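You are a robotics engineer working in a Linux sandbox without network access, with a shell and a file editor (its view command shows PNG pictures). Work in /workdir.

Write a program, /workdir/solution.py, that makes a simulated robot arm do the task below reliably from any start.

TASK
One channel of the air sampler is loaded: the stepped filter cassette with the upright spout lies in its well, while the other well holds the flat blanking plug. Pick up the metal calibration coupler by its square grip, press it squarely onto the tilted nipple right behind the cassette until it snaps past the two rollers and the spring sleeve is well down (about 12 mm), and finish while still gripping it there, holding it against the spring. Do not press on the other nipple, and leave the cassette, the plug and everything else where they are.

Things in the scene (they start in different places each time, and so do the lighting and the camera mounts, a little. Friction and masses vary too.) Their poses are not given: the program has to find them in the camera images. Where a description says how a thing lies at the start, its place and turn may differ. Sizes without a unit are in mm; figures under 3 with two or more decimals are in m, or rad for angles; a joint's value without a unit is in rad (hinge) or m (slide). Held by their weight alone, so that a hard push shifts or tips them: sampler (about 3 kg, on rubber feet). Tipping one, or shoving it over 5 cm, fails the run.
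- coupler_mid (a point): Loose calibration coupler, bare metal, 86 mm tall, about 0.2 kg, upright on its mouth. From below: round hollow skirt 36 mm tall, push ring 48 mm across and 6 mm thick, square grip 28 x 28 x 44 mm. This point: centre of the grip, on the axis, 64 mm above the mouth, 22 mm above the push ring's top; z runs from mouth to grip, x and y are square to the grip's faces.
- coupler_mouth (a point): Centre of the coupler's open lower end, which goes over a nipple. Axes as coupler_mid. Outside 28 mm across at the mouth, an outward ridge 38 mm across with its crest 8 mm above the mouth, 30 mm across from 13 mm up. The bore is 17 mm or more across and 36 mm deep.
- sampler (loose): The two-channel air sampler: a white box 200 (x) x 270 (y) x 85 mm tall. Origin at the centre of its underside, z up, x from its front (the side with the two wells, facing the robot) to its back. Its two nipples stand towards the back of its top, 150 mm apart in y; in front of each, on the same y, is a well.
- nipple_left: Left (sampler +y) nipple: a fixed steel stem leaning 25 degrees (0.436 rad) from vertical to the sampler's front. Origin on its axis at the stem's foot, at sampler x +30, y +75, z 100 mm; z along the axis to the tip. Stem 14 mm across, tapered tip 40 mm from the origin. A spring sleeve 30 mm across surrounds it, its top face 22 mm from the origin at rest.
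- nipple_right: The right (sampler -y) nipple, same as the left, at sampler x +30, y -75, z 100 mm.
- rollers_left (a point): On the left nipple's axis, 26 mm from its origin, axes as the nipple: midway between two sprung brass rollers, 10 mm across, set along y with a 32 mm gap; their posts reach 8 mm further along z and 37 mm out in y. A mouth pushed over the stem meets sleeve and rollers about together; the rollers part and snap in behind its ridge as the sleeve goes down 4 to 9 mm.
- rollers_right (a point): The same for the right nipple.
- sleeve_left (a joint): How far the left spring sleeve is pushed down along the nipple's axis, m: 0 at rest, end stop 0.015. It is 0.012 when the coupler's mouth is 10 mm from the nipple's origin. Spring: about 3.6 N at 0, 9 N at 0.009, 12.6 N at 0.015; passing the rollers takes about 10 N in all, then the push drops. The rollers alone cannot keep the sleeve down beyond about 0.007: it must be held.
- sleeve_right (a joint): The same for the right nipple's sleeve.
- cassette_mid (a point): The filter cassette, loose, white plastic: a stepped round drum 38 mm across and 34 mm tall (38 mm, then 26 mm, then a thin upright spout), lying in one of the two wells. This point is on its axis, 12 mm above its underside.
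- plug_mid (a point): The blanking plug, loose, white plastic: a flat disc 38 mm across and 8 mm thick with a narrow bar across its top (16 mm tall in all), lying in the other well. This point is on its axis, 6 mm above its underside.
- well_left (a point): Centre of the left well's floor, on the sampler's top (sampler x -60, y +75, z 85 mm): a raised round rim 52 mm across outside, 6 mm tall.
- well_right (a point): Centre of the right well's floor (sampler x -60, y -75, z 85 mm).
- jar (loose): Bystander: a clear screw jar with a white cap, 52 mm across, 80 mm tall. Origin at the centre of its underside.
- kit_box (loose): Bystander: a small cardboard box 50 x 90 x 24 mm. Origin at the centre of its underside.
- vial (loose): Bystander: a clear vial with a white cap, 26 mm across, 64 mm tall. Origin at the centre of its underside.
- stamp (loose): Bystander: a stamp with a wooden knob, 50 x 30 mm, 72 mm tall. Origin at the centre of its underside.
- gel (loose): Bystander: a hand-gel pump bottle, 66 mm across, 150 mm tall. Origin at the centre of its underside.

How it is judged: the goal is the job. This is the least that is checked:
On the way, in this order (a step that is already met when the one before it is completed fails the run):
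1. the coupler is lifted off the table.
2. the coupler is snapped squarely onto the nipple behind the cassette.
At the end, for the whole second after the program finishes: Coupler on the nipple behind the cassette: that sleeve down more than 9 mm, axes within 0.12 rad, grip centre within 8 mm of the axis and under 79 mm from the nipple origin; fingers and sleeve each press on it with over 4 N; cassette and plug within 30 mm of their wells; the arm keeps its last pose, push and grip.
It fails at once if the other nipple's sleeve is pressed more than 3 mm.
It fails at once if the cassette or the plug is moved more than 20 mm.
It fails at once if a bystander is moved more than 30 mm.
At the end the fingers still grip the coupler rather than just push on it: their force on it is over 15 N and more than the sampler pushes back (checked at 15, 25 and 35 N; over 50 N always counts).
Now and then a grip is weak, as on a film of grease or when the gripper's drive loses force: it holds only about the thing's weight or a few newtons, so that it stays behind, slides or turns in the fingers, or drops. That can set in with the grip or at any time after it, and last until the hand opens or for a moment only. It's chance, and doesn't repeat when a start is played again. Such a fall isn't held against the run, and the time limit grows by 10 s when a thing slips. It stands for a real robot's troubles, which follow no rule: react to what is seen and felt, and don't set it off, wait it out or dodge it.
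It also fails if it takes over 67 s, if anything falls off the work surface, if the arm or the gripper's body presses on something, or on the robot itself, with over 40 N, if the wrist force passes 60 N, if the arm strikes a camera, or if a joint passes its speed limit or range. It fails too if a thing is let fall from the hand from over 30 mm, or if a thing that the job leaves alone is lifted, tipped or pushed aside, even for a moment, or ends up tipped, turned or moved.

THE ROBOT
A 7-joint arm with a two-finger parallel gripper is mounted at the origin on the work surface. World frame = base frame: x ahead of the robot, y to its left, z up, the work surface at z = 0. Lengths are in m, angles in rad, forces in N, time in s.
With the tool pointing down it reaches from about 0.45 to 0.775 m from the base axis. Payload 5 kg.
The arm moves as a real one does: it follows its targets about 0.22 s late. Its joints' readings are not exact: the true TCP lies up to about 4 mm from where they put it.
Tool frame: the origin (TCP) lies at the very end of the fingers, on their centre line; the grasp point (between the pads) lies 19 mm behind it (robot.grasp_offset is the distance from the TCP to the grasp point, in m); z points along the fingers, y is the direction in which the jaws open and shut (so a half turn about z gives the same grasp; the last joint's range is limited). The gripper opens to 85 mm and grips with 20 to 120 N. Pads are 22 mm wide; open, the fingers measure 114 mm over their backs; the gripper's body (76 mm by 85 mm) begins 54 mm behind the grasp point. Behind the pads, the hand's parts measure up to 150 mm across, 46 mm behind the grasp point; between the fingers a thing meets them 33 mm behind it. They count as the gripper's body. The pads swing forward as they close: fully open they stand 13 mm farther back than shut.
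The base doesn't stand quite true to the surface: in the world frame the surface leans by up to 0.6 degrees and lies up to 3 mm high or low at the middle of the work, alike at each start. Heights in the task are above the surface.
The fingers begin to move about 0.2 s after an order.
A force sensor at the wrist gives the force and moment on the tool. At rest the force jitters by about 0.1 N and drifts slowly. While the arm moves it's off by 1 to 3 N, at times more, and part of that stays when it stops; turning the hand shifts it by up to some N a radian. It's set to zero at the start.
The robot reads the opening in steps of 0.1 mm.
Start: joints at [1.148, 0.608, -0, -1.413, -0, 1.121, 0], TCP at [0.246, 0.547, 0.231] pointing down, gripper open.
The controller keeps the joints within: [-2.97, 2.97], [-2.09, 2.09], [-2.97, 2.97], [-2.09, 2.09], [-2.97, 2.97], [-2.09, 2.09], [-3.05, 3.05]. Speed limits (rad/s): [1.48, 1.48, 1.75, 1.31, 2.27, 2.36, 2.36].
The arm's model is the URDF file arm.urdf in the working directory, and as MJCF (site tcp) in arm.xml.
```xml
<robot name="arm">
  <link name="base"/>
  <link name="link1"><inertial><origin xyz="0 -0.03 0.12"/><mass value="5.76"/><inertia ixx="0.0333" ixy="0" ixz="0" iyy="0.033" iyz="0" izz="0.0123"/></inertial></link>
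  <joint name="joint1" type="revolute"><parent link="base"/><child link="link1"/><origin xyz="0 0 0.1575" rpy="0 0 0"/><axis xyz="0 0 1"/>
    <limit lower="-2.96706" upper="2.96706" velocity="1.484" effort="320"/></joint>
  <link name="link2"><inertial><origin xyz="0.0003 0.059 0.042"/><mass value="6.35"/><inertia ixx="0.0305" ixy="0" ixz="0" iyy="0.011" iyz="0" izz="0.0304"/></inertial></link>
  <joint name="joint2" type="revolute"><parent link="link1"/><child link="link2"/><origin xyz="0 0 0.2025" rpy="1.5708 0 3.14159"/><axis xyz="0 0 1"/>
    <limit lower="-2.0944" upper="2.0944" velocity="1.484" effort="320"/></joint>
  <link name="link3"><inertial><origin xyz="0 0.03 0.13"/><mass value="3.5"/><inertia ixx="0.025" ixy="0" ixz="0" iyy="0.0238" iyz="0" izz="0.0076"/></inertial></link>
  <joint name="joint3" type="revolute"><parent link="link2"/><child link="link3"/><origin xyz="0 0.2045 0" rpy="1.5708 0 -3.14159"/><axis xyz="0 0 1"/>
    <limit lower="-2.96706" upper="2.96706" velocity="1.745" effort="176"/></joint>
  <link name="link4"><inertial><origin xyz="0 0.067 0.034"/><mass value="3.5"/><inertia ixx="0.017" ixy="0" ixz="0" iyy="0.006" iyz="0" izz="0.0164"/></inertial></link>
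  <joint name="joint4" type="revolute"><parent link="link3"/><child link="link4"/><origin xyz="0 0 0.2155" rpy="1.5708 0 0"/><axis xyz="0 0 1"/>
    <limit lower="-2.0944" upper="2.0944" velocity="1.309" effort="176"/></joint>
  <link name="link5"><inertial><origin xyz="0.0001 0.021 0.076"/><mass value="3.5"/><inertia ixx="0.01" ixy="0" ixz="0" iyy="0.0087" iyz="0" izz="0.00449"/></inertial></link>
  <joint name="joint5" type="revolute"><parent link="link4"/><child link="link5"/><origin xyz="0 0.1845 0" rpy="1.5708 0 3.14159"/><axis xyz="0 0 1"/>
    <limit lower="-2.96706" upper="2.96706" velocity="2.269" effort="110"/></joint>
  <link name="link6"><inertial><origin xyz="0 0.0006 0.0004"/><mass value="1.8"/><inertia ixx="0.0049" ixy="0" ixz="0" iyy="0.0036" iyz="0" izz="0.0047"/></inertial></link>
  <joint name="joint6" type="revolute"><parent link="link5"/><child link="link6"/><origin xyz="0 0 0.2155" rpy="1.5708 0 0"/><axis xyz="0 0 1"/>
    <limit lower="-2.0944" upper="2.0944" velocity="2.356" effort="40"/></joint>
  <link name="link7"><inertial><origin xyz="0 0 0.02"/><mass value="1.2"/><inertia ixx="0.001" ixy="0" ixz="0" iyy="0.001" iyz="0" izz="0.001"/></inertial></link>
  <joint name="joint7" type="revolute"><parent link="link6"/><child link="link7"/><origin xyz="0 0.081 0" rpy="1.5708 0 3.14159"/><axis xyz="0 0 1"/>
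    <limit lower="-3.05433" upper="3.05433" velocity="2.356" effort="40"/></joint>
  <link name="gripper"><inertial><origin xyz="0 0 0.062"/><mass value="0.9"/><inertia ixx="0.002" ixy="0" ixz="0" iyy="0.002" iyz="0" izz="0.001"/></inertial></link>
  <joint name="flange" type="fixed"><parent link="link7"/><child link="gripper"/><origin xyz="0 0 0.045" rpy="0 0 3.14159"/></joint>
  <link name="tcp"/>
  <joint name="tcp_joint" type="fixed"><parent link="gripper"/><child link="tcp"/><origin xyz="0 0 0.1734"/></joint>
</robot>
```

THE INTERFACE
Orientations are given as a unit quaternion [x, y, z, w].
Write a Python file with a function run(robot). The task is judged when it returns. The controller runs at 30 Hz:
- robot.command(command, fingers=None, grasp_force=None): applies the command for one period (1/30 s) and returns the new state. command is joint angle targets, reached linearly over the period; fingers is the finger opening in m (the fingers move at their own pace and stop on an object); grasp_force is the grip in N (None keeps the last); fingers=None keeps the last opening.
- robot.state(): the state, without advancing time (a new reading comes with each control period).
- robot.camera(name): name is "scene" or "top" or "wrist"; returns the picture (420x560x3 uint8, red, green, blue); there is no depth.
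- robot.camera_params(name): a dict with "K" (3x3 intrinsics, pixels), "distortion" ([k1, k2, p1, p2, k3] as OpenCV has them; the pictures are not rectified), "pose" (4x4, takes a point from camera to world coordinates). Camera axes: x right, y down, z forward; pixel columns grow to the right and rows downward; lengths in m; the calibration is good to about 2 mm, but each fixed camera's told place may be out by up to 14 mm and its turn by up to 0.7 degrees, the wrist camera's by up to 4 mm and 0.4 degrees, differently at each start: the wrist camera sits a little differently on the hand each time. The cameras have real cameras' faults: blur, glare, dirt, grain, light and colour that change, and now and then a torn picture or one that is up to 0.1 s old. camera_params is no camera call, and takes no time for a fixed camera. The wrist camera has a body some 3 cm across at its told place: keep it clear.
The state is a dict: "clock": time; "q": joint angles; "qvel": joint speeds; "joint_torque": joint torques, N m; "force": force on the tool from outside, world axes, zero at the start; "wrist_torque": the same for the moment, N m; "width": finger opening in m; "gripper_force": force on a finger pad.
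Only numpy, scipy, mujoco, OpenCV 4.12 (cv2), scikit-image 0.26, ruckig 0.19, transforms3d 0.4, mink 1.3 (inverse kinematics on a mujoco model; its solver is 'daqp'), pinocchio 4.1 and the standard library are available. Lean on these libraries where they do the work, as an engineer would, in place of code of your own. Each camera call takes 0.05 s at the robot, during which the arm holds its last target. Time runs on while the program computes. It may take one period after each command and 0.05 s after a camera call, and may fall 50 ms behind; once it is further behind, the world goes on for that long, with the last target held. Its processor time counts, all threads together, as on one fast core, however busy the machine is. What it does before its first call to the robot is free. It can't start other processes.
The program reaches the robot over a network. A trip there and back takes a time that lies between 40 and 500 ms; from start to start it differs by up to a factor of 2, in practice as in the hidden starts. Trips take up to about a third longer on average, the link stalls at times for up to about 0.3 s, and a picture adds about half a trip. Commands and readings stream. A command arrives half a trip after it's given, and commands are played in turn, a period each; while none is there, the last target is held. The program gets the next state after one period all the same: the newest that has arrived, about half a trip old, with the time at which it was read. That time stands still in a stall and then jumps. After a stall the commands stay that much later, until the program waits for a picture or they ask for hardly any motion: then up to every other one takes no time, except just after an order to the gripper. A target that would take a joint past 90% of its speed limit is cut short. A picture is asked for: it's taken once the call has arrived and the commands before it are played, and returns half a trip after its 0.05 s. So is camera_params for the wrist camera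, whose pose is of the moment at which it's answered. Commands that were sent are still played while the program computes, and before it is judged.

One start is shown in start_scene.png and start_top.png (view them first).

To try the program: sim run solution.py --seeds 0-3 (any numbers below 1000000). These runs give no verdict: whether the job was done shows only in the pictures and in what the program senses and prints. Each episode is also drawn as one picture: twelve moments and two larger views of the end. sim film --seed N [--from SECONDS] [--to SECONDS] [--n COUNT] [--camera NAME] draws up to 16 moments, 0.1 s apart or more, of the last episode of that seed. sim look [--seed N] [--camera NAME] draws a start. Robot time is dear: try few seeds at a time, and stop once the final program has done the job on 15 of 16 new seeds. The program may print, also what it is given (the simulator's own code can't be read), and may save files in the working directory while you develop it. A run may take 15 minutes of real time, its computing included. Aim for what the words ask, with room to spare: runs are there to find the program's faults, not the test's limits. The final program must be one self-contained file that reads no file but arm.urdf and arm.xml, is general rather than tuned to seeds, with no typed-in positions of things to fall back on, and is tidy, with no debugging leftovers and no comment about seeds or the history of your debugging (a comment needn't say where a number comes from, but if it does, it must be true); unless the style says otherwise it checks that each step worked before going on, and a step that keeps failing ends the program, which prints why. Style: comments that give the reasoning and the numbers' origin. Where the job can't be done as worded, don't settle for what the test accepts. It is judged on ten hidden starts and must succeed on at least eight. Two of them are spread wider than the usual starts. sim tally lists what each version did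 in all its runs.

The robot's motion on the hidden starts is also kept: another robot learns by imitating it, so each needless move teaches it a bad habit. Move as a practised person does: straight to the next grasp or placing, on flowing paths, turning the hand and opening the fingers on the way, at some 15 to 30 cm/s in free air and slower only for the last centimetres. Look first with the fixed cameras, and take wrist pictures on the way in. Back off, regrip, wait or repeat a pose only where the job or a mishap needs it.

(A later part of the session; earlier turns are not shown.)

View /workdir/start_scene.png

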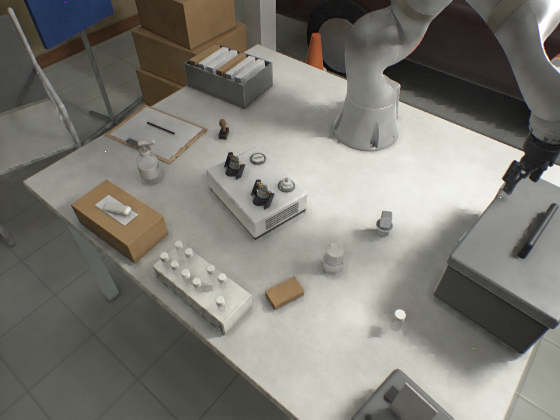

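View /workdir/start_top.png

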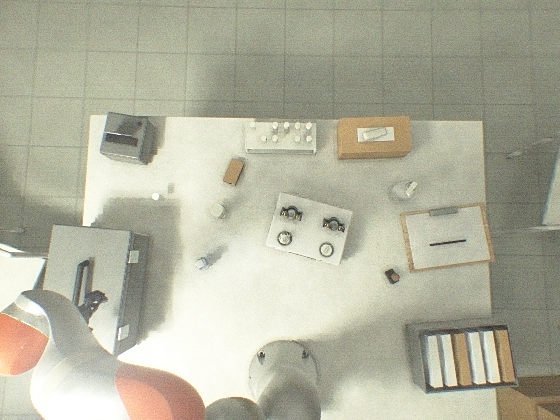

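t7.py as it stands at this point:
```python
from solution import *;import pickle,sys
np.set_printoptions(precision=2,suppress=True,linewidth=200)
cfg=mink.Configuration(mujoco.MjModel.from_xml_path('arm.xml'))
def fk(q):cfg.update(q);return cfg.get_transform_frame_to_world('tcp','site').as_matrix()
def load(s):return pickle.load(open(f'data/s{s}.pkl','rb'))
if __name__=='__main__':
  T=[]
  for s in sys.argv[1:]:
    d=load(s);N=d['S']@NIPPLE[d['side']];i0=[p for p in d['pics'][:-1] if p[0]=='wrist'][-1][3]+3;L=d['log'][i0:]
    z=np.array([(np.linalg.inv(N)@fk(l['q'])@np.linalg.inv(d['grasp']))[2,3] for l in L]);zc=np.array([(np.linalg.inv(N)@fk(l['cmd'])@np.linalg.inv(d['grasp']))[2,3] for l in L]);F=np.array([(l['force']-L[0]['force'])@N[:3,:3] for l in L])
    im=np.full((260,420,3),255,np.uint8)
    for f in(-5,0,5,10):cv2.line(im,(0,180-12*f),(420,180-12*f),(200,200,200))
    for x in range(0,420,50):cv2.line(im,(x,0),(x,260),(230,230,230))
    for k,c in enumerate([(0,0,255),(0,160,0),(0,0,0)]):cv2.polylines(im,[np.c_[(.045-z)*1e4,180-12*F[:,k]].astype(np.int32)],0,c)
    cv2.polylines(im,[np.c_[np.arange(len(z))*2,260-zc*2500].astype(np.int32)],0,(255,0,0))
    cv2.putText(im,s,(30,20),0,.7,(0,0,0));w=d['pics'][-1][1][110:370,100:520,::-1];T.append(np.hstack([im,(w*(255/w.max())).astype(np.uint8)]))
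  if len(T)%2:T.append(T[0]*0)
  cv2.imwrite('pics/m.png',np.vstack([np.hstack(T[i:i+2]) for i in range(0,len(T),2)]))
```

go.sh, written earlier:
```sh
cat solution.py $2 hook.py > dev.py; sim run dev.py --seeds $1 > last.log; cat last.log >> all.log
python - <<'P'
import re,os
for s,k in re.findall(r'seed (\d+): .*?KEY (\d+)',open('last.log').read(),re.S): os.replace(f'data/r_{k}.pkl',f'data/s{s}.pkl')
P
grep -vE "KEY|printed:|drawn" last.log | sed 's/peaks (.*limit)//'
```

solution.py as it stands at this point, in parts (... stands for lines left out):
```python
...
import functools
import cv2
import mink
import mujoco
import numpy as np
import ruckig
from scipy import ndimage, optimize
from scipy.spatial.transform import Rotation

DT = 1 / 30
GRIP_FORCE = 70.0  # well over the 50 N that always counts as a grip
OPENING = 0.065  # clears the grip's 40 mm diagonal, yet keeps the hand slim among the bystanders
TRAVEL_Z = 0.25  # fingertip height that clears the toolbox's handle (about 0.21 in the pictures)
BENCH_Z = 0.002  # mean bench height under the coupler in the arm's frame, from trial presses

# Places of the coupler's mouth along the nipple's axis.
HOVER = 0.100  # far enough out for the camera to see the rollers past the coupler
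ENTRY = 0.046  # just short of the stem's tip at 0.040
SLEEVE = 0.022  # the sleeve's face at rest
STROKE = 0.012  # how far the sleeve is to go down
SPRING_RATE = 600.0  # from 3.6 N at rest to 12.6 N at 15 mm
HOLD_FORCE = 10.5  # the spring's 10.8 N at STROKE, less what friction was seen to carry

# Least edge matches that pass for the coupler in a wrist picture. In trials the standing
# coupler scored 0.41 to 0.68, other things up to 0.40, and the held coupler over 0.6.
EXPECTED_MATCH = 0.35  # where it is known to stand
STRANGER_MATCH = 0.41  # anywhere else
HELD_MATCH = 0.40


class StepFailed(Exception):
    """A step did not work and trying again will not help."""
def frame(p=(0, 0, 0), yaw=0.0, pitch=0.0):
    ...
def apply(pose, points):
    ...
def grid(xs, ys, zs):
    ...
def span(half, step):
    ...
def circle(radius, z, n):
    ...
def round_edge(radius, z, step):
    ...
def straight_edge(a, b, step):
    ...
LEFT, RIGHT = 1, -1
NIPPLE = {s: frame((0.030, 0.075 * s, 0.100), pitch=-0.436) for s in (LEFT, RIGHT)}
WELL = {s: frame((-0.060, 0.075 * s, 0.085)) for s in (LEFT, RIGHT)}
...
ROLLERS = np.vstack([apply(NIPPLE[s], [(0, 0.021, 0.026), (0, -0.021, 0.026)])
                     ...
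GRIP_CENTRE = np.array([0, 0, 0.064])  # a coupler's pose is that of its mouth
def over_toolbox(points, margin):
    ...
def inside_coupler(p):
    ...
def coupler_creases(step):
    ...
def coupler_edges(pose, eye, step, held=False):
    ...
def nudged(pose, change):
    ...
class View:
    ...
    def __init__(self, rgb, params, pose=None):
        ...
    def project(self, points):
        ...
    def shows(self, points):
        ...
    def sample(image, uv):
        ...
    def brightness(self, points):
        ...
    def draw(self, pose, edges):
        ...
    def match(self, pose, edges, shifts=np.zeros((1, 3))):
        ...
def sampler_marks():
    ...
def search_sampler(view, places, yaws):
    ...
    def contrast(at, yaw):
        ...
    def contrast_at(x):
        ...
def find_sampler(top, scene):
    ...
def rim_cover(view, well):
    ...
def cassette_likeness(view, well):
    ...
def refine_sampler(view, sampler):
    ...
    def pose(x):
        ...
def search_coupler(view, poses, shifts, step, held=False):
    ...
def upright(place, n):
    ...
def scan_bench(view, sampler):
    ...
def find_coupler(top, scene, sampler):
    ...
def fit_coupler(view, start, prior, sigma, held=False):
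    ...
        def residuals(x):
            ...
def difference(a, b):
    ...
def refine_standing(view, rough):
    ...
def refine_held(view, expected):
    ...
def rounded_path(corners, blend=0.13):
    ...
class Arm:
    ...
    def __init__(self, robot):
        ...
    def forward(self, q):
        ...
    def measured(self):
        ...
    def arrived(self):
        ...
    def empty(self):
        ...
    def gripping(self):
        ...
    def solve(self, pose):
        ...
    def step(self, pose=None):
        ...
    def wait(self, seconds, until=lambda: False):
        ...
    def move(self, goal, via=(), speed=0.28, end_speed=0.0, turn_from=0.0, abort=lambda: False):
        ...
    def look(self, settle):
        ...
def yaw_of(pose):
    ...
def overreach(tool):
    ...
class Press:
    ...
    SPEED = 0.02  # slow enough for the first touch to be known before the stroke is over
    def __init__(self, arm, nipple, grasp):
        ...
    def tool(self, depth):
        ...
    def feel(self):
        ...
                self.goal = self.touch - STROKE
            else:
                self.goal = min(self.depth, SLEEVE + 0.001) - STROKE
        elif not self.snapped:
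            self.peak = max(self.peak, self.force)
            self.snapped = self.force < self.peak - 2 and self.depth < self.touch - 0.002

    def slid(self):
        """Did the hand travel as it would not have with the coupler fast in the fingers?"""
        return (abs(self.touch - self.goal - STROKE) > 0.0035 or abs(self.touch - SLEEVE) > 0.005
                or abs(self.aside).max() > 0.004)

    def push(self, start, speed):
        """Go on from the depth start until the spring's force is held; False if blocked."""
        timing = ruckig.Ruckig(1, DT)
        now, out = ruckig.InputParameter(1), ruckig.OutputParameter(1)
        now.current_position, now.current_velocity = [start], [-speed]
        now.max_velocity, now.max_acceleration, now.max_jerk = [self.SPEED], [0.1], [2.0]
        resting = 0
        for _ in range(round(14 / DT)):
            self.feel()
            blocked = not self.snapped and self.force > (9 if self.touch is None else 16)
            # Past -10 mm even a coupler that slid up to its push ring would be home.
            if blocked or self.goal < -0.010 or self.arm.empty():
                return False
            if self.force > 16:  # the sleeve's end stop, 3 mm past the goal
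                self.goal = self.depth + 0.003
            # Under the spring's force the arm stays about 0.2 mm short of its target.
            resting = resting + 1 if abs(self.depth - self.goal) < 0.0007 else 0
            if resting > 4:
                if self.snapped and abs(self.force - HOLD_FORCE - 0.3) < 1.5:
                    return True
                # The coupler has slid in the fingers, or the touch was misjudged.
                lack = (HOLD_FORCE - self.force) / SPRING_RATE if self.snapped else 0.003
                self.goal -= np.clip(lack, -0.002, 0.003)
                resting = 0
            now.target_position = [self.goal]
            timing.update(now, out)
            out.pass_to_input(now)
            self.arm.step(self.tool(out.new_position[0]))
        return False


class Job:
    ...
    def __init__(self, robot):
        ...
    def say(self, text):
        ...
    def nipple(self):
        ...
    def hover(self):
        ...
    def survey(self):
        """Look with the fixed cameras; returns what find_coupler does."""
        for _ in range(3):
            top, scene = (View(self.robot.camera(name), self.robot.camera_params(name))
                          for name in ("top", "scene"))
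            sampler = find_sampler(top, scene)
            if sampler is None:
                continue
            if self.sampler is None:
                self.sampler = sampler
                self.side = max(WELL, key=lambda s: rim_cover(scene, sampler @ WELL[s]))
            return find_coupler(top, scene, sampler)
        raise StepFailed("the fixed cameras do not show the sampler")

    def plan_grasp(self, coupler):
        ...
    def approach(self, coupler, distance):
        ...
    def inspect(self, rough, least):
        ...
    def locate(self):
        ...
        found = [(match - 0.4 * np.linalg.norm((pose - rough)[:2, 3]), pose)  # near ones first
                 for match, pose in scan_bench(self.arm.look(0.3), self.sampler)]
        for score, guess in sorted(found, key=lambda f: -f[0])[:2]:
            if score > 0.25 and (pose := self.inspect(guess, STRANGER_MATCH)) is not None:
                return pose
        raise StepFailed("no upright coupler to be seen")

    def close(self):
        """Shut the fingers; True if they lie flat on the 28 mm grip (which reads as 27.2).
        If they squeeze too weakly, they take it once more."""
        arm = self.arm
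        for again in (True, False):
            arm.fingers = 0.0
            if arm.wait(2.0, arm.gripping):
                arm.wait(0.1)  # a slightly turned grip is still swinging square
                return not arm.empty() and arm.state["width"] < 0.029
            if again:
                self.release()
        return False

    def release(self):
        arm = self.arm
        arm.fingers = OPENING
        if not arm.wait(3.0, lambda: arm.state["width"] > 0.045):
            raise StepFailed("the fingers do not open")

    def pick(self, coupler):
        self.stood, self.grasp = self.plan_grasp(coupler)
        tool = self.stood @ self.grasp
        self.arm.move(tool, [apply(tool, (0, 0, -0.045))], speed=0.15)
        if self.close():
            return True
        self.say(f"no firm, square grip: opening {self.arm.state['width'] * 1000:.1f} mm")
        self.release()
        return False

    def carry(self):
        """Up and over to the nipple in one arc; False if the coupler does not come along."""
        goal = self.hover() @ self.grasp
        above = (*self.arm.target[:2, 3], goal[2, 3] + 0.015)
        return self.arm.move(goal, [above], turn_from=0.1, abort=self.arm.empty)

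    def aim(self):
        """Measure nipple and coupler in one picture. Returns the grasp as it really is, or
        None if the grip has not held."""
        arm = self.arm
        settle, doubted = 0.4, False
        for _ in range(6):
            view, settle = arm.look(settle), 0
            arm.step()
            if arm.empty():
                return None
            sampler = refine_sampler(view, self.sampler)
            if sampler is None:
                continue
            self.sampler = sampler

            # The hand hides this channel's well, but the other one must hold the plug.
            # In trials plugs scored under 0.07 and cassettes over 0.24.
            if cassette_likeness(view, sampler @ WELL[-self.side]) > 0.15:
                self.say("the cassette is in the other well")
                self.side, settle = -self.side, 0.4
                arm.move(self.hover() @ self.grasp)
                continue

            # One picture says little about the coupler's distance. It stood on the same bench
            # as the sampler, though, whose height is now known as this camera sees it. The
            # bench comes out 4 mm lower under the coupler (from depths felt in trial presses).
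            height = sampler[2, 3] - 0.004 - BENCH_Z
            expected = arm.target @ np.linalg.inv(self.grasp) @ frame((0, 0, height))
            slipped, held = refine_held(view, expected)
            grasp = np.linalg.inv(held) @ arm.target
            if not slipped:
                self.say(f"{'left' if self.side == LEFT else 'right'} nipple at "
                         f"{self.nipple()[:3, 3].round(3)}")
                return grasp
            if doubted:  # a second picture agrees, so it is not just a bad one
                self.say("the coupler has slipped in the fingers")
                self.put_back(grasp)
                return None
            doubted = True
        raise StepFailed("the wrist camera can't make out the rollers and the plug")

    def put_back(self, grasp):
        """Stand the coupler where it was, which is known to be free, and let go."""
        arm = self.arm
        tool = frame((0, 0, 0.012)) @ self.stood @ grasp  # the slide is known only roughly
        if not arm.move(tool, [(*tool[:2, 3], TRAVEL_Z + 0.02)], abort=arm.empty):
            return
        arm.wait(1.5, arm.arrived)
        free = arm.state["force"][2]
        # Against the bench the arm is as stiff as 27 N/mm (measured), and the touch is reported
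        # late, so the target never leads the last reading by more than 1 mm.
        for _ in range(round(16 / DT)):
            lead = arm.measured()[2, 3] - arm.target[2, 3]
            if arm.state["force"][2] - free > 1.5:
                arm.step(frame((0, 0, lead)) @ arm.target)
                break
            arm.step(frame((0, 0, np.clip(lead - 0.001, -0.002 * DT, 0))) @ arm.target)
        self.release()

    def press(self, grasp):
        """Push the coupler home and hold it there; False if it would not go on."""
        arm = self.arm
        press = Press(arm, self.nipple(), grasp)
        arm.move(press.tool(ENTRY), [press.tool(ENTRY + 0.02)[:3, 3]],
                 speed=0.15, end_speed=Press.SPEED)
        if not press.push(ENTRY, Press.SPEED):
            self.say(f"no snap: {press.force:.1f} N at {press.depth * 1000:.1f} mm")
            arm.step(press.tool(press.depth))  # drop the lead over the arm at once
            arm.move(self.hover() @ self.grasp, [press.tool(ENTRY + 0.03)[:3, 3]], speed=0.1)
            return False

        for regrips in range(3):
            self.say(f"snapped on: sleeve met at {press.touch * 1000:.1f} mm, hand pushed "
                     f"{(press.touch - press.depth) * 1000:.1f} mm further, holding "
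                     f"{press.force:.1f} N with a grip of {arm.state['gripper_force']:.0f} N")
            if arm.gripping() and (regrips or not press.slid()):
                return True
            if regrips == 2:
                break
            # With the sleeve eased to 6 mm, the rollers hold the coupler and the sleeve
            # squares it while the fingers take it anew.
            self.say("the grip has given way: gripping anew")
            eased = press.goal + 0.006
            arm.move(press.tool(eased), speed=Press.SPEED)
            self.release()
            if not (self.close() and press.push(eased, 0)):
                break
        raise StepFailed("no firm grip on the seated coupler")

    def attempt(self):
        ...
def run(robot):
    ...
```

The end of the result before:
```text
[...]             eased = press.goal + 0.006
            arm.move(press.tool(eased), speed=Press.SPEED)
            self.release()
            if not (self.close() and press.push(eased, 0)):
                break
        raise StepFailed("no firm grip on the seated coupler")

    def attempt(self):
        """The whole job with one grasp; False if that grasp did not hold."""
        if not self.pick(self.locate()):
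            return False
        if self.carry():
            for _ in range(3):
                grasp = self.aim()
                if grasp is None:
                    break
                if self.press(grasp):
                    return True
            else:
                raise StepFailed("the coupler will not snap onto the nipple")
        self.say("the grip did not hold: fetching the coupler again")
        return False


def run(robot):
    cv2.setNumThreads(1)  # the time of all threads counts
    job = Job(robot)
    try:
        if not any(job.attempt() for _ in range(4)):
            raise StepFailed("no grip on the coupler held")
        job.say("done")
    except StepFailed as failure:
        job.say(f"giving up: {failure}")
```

```bash
cd /workdir; cp $(sim film --seed 17 --from 13.8 --to 15.6 --n 12 --camera wrist | awk '{print $NF}' | tail -1) pics/v.png; python - <<'E'
from t7 import *
for l in load(17)['log']:
    if 13.9<l['clock']<15.6:print(round(l['clock'],2),l['force'],round(l['width']*1e3,1),round(l['gripper_force']),l['f'])
E
```

View /workdir/pics/v.png

```text
13.95 [-1.98  0.62  3.56] 27.2 70 None
13.98 [-1.51  1.15  2.9 ] 27.2 70 None
14.02 [-1.21  0.94  2.01] 27.2 70 None
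14.03 [-0.82  0.05  0.41] 27.2 69 None
14.07 [-0.35  0.35 -0.06] 27.2 69 None
14.11 [-0.22  0.5   0.11] 27.2 69 None
14.14 [-0.16  0.54 -0.03] 27.2 69 None
14.18 [-0.29  0.61  0.27] 27.2 69 None
14.2 [ 0.75 -0.35 -0.35] 28.6 0 None
14.22 [ 0.68 -0.26  0.27] 32.0 0 None
14.27 [ 2.46 -0.42  0.7 ] 38.1 0 None
14.32 [ 0.76 -0.39  0.15] 45.4 0 None
14.34 [ 0.8  -0.37  0.12] 49.2 0 0.0
14.38 [ 0.83 -0.28  0.17] 55.4 0 None
14.41 [ 0.68 -0.21  0.17] 59.0 0 None
14.44 [ 0.78 -0.3   0.22] 63.7 0 None
14.47 [ 0.89 -0.3   0.1 ] 64.9 0 None
14.49 [ 0.83 -0.24 -0.03] 65.0 0 None
14.53 [ 0.83 -0.23  0.1 ] 65.0 0 None
14.56 [ 0.83 -0.27 -0.  ] 65.0 0 None
14.61 [ 0.82 -0.34  0.04] 65.0 0 None
14.64 [ 0.77 -0.32  0.11] 65.0 0 None
14.68 [ 0.77 -0.4   0.12] 65.0 0 None
14.7 [ 0.81 -0.38 -0.06] 65.0 0 None
14.74 [ 0.83 -0.31  0.01] 65.0 0 None
14.77 [ 0.81 -0.27  0.06] 65.0 0 None
14.79 [ 0.87 -0.24 -0.03] 64.4 0 None
14.79 [ 0.87 -0.24 -0.03] 64.4 0 None
14.79 [ 0.87 -0.24 -0.03] 64.4 0 None
14.79 [ 0.87 -0.24 -0.03] 64.4 0 None
14.94 [ 0.71 -0.3   0.03] 43.2 0 None
14.96 [ 0.81 -0.21 -0.04] 40.6 0 None
14.99 [ 0.82 -0.34 -0.07] 35.6 0 None
15.03 [ 0.83 -0.24  0.08] 30.5 0 None
15.07 [ 0.89 -0.39 -0.03] 22.9 0 None
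15.11 [ 0.91 -0.35  0.06] 18.0 0 None
15.13 [ 0.83 -0.3   0.04] 14.2 0 None
15.17 [ 0.87 -0.27  0.07] 9.2 0 None
15.2 [ 0.84 -0.33  0.07] 4.2 0 None
15.22 [ 0.84 -0.26  0.09] 0.9 0 None
15.28 [ 0.75 -0.37  0.1 ] 0.0 0 None
15.32 [ 0.77 -0.24  0.1 ] 0.0 0 None
15.33 [ 0.77 -0.28  0.11] 0.0 0 None
15.36 [ 0.81 -0.29  0.11] 0.0 0 None
15.4 [ 0.92 -0.25  0.05] 0.0 0 None
15.44 [ 0.86 -0.17  0.12] 0.0 0 None
15.47 [ 0.77 -0.19  0.07] 0.0 0 None
15.51 [ 0.77 -0.34  0.03] 0.0 0 None
15.53 [ 0.87 -0.29  0.1 ] 0.0 0 None
15.57 [ 0.82 -0.31  0.09] 0.0 0 None
```

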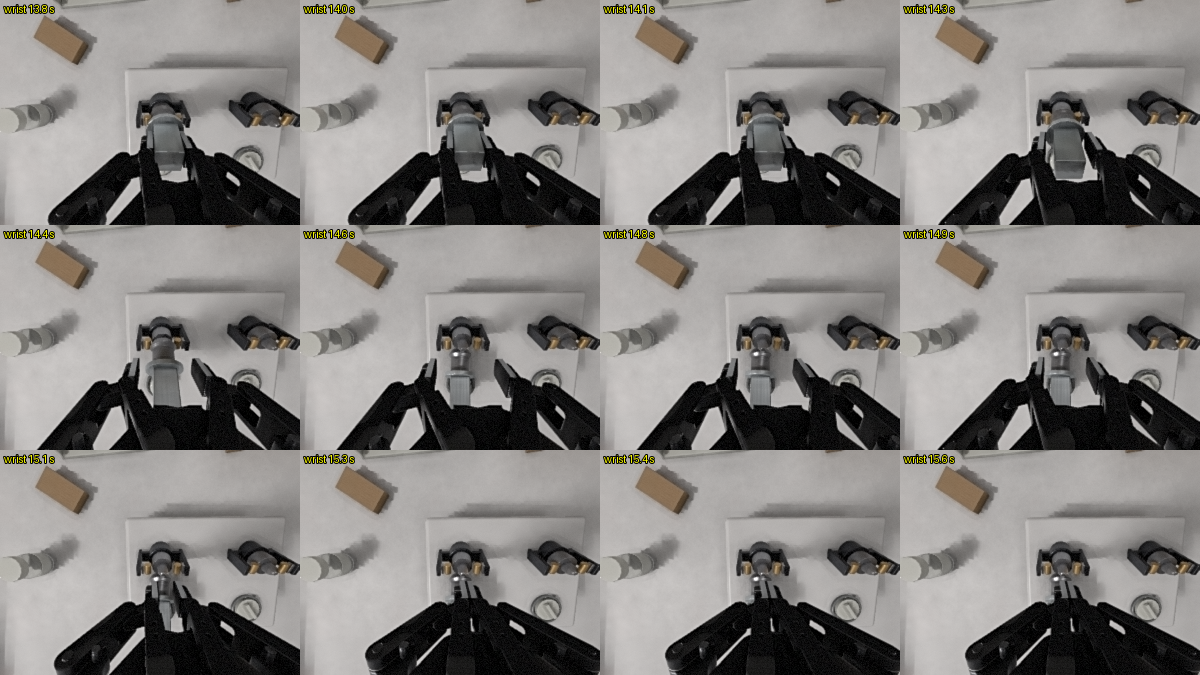

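```bash
cd /workdir; python - <<'E'
s=open('solution.py').read()
def rep(a,b):
    global s
    assert s.count(a)==1,(a,s.count(a));s=s.replace(a,b)
def between(a,b,new):
    global s
    i=s.index(a);j=s.index(b,i);s=s[:i]+new+s[j:]
between("    def slid(self)","    def push(self","")
between("    def close(self)","    def carry(self)",'''    def close(self):
        """Shut the fingers; True once they squeeze firmly."""
        self.arm.fingers = 0.0
        return self.arm.wait(2.0, self.arm.gripping)

    def release(self, opening=OPENING):
        arm = self.arm
        arm.fingers = opening
        if not arm.wait(3.0, lambda: arm.state["width"] > opening - 0.002):
            raise StepFailed("the fingers do not open")

    def pick(self, coupler):
        arm = self.arm
        self.stood, self.grasp = self.plan_grasp(coupler)
        tool = self.stood @ self.grasp
        arm.move(tool, [apply(tool, (0, 0, -0.045))], speed=0.15)
        # Flat on the grip the opening reads 27.2 mm; a slightly turned one needs a moment.
        if self.close() and arm.wait(0.3, lambda: 0.025 < arm.state["width"] < 0.029):
            return True
        self.say(f"no firm, square grip: {arm.state['gripper_force']:.0f} N "
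                 f"at {arm.state['width'] * 1000:.1f} mm")
        self.release()
        return False

''')
between("            if arm.gripping() and (regrips","        raise StepFailed(\"no firm grip on the seated",'''            if arm.gripping():
                return True
            if regrips == 2:
                break
            # Let go, the coupler can be thrown off by the spring. So the fingers open only
            # 3 mm each, and their tips keep the 48 mm push ring down meanwhile.
            self.say("the grip has gone soft: gripping anew")
            self.release(0.034)
            self.close()
            if not press.push(press.goal, 0):
                break
''')
rep("HOLD_FORCE = 10.5  # the spring's 10.8 N at STROKE, less what friction was seen to carry","HOLD_FORCE = 10.8  # the spring's force at STROKE")
rep('''                if self.snapped and abs(self.force - HOLD_FORCE - 0.3) < 1.5:
''','''                # 1.5 N is 2.5 mm of sleeve: over the 9 mm needed, short of the end stop.
                if self.snapped and abs(self.force - HOLD_FORCE) < 1.5:
''')
rep("BENCH_Z = 0.002  # mean bench height under the coupler in the arm's frame, from trial presses","BENCH_Z = 0.002  # mean bench height under the coupler as the wrist camera has it, from trials")
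rep('''            if sampler is None:
                continue
            if self.sampler is None:
                self.sampler = sampler
                self.side = max(WELL, key=lambda s: rim_cover(scene, sampler @ WELL[s]))
            return find_coupler(top, scene, sampler)
''','''            if sampler is not None:
                self.sampler = sampler
                self.side = max(WELL, key=lambda s: rim_cover(scene, sampler @ WELL[s]))
                return find_coupler(top, scene, sampler)
''')
rep("Look with the fixed cameras; returns what find_coupler does.","Find the sampler and its loaded side; returns the coupler as find_coupler does.")
rep("Against the bench the arm is as stiff as 27 N/mm (measured), and the touch is reported\n        # late, so","Against the bench the force grows by some 25 N a mm (measured), and the touch is\n        # reported late, so")
rep("    # Under the spring's force the arm stays about 0.2 mm short of its target.","    # Under the spring's force the arm stays a little short of its target.")
open('solution.py','w').write(s)
E
cat > f4.py <<'E'

# fault: the grip reads soft once the coupler is seated, until the fingers next open
_pu=Press.push;_g=Arm.gripping;_rl=Job.release;_s=[0]
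def _push(s,*a):
    r=_pu(s,*a);_s[0]=_s[0] or 1;return r
def _rel(s,*a):
    if _s[0]:_s[0]=2
    _rl(s,*a)
Press.push=_push;Job.release=_rel;Arm.gripping=lambda s:_g(s) and _s[0]!=1
E
bash go.sh 17-19 f4.py; python t7.py 17 18 19
```

View /workdir/pics/m.png

```text
seed 17: ran (19.74 s, 0.78 s of it while the program computed)
  : {'wrist_N': 8.96, 'joint_speed': 0.37}
      4.3 s  coupler at [0.357 0.287], match 0.52
      9.8 s  left nipple at [ 0.588 -0.039  0.111]
     13.2 s  snapped on: sleeve met at 21.1 mm, hand pushed 11.7 mm further, holding 10.4 N with a grip of 70 N
     13.2 s  the grip has gone soft: gripping anew
     16.4 s  snapped on: sleeve met at 21.1 mm, hand pushed 17.7 mm further, holding 10.9 N with a grip of 73 N
     16.4 s  done
    after [ 0.1 -0.1  0.1] 73
seed 18: ran (23.28 s, 0.8 s of it while the program computed)
  : {'wrist_N': 8.87, 'joint_speed': 0.41}
      5.1 s  coupler at [0.438 0.393], match 0.41
     11.7 s  left nipple at [ 0.529 -0.069  0.109]
     15.4 s  snapped on: sleeve met at 20.9 mm, hand pushed 11.7 mm further, holding 10.6 N with a grip of 69 N
     15.4 s  the grip has gone soft: gripping anew
     19.3 s  snapped on: sleeve met at 20.9 mm, hand pushed 17.7 mm further, holding 10.4 N with a grip of 70 N
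     19.3 s  done
    after [-0.1 -0.2  0.3] 70
seed 19: ran (24.41 s, 0.8 s of it while the program computed)
  : {'wrist_N': 8.04, 'joint_speed': 0.64}
      5.8 s  coupler at [0.614 0.288], match 0.53
     11.9 s  left nipple at [ 0.604 -0.054  0.107]
     15.4 s  snapped on: sleeve met at 23.2 mm, hand pushed 11.7 mm further, holding 9.8 N with a grip of 77 N
     15.4 s  the grip has gone soft: gripping anew
     20.4 s  snapped on: sleeve met at 23.2 mm, hand pushed 20.7 mm further, holding 10.4 N with a grip of 82 N
     20.4 s  done
    after [-0.  -0.1 -0.1] 82
3 run
```

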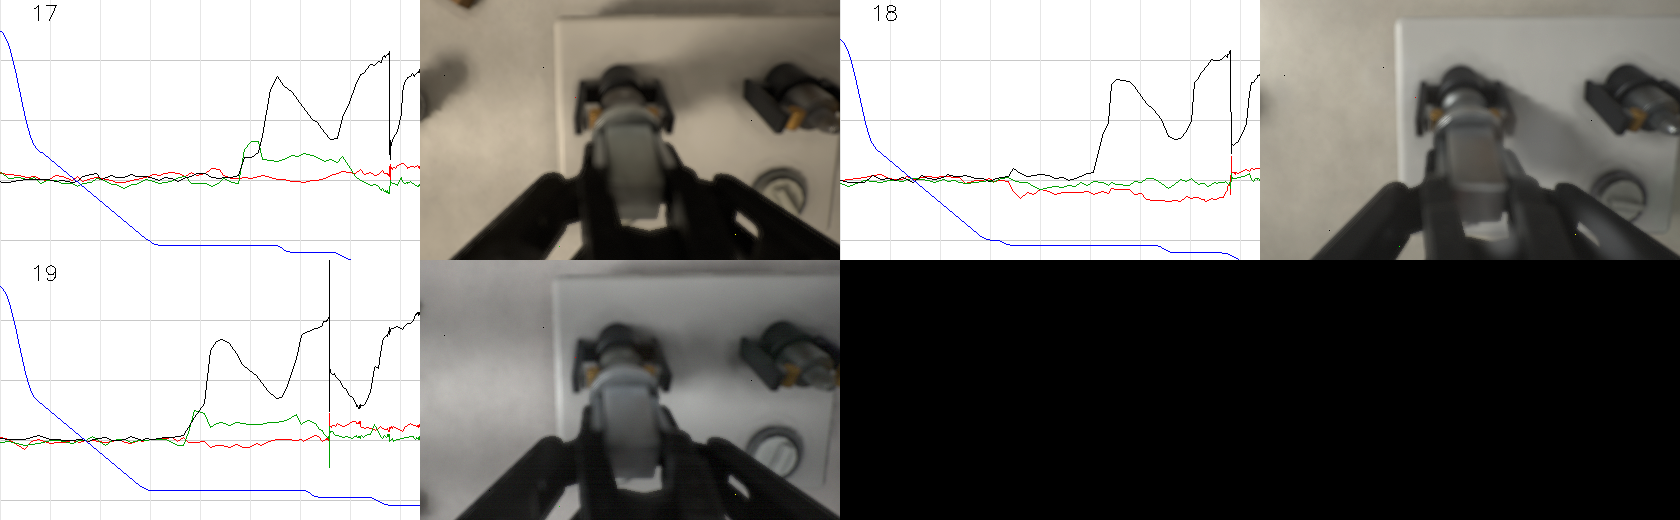

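```bash
cd /workdir; sed -i 's/^EXPECTED_MATCH = 0.35/EXPECTED_MATCH = 0.33/' solution.py; sim run solution.py --seeds 1000-1015 > fin.log; grep -vE "printed:|drawn| done" fin.log | sed 's/peaks (.*limit)//'
cat > ends.py <<'E'
import re,cv2,numpy as np
T=[]
for s,f in re.findall(r'seed (\d+) drawn, picture: (\S+)',open('fin.log').read()):
    c=cv2.imread(f)[775:1075,60:560].copy();cv2.putText(c,s,(5,20),0,.6,(0,0,255),2);T.append(c)
while len(T)%4:T.append(T[0]*0)
cv2.imwrite('pics/m.png',np.vstack([np.hstack(T[i:i+4]) for i in range(0,len(T),4)]))
E
python ends.py
```

View /workdir/pics/m.png

```text
seed 1000: ran (15.87 s, 0.88 s of it while the program computed)
  : {'wrist_N': 9.46, 'joint_speed': 0.38}
      4.9 s  coupler at [0.421 0.208], match 0.56
     10.9 s  right nipple at [ 0.589 -0.19   0.108]
     14.3 s  snapped on: sleeve met at 22.3 mm, hand pushed 11.7 mm further, holding 10.2 N with a grip of 69 N
seed 1001: ran (16.72 s, 0.94 s of it while the program computed)
  : {'wrist_N': 8.26, 'joint_speed': 0.55}
      5.4 s  coupler at [0.684 0.15 ], match 0.61
     11.6 s  right nipple at [ 0.631 -0.257  0.106]
     15.1 s  snapped on: sleeve met at 20.7 mm, hand pushed 11.6 mm further, holding 10.1 N with a grip of 68 N
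seed 1002: ran (15.88 s, 0.85 s of it while the program computed)
  : {'wrist_N': 8.03, 'joint_speed': 0.65}
      5.0 s  coupler at [0.614 0.221], match 0.68
     10.7 s  left nipple at [ 0.548 -0.012  0.109]
     14.2 s  snapped on: sleeve met at 19.8 mm, hand pushed 11.7 mm further, holding 10.4 N with a grip of 69 N
seed 1003: ran (16.97 s, 0.86 s of it while the program computed)
  : {'wrist_N': 8.32, 'joint_speed': 0.41}
      5.2 s  coupler at [0.483 0.213], match 0.57
     11.8 s  right nipple at [ 0.558 -0.308  0.107]
     15.2 s  snapped on: sleeve met at 22.2 mm, hand pushed 11.7 mm further, holding 9.9 N with a grip of 70 N
seed 1004: ran (16.02 s, 0.73 s of it while the program computed)
  : {'wrist_N': 8.61, 'joint_speed': 0.33}
      4.7 s  coupler at [0.449 0.305], match 0.52
     10.8 s  left nipple at [ 0.621 -0.051  0.11 ]
     14.3 s  snapped on: sleeve met at 20.6 mm, hand pushed 11.7 mm further, holding 10.4 N with a grip of 69 N
seed 1005: ran (15.89 s, 0.81 s of it while the program computed)
  : {'wrist_N': 8.53, 'joint_speed': 0.73}
      5.0 s  coupler at [0.582 0.235], match 0.58
     10.7 s  left nipple at [ 0.525 -0.014  0.109]
     14.2 s  snapped on: sleeve met at 21.1 mm, hand pushed 11.7 mm further, holding 10.5 N with a grip of 70 N
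seed 1006: stopped at 14.62 s: the force at the wrist passed 60 N (14.62 s, 0.75 s of it while the program computed)
  : {'wrist_N': 60.57, 'joint_speed': 0.41}
      4.6 s  coupler at [0.51  0.341], match 0.55
     10.7 s  right nipple at [ 0.637 -0.118  0.105]
seed 1007: ran (18.46 s, 0.76 s of it while the program computed)
  : {'wrist_N': 7.84, 'joint_speed': 0.44}
      4.7 s  coupler at [0.456 0.379], match 0.55
     11.3 s  the cassette is in the other well
     13.4 s  left nipple at [ 0.543 -0.07   0.106]
     16.9 s  snapped on: sleeve met at 21.9 mm, hand pushed 11.7 mm further, holding 9.9 N with a grip of 70 N
seed 1008: ran (16.8 s, 0.81 s of it while the program computed)
  : {'wrist_N': 8.93, 'joint_speed': 0.61}
      5.4 s  coupler at [0.576 0.285], match 0.53
     11.3 s  left nipple at [0.619 0.071 0.109]
     15.0 s  snapped on: sleeve met at 20.4 mm, hand pushed 11.7 mm further, holding 10.6 N with a grip of 70 N
seed 1009: ran (16.08 s, 0.82 s of it while the program computed)
  : {'wrist_N': 8.56, 'joint_speed': 0.69}
      5.3 s  coupler at [0.647 0.247], match 0.59
     11.0 s  left nipple at [ 0.589 -0.072  0.106]
     14.5 s  snapped on: sleeve met at 20.4 mm, hand pushed 11.8 mm further, holding 10.9 N with a grip of 69 N
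seed 1010: ran (14.96 s, 0.83 s of it while the program computed)
  : {'wrist_N': 8.95, 'joint_speed': 0.72}
      4.8 s  coupler at [0.569 0.23 ], match 0.59
     10.0 s  left nipple at [0.536 0.058 0.103]
     13.4 s  snapped on: sleeve met at 20.4 mm, hand pushed 11.7 mm further, holding 10.8 N with a grip of 70 N
seed 1011: ran (39.23 s, 0.98 s of it while the program computed)
  : {'wrist_N': 7.83, 'joint_speed': 0.42}
      4.6 s  coupler at [0.466 0.367], match 0.59
     11.4 s  the coupler has slipped in the fingers
     26.6 s  the grip did not hold: fetching the coupler again
     27.7 s  coupler at [0.466 0.37 ], match 0.64
     33.9 s  left nipple at [ 0.598 -0.02   0.107]
     37.6 s  snapped on: sleeve met at 20.6 mm, hand pushed 11.8 mm further, holding 10.1 N with a grip of 71 N
seed 1012: ran (16.47 s, 0.84 s of it while the program computed)
  : {'wrist_N': 9.49, 'joint_speed': 0.4}
      4.8 s  coupler at [0.375 0.345], match 0.45
     10.9 s  left nipple at [0.532 0.09  0.106]
     14.7 s  snapped on: sleeve met at 20.8 mm, hand pushed 11.7 mm further, holding 10.6 N with a grip of 70 N
seed 1013: ran (16.11 s, 0.86 s of it while the program computed)
  : {'wrist_N': 8.71, 'joint_speed': 0.45}
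      5.1 s  coupler at [0.531 0.208], match 0.51
     11.1 s  right nipple at [ 0.512 -0.202  0.107]
     14.5 s  snapped on: sleeve met at 21.9 mm, hand pushed 11.7 mm further, holding 10.1 N with a grip of 77 N
seed 1014: ran (16.26 s, 0.81 s of it while the program computed)
  : {'wrist_N': 7.91, 'joint_speed': 0.58}
      4.8 s  coupler at [0.559 0.309], match 0.53
     11.0 s  left nipple at [ 0.527 -0.079  0.107]
     14.6 s  snapped on: sleeve met at 20.4 mm, hand pushed 11.7 mm further, holding 10.2 N with a grip of 70 N
seed 1015: ran (18.99 s, 0.78 s of it while the program computed)
  : {'wrist_N': 8.29, 'joint_speed': 0.62}
      5.1 s  coupler at [0.52  0.326], match 0.53
     11.2 s  the cassette is in the other well
     13.6 s  right nipple at [ 0.493 -0.171  0.107]
     17.3 s  snapped on: sleeve met at 21.4 mm, hand pushed 11.7 mm further, holding 10.3 N with a grip of 70 N
16 run
```

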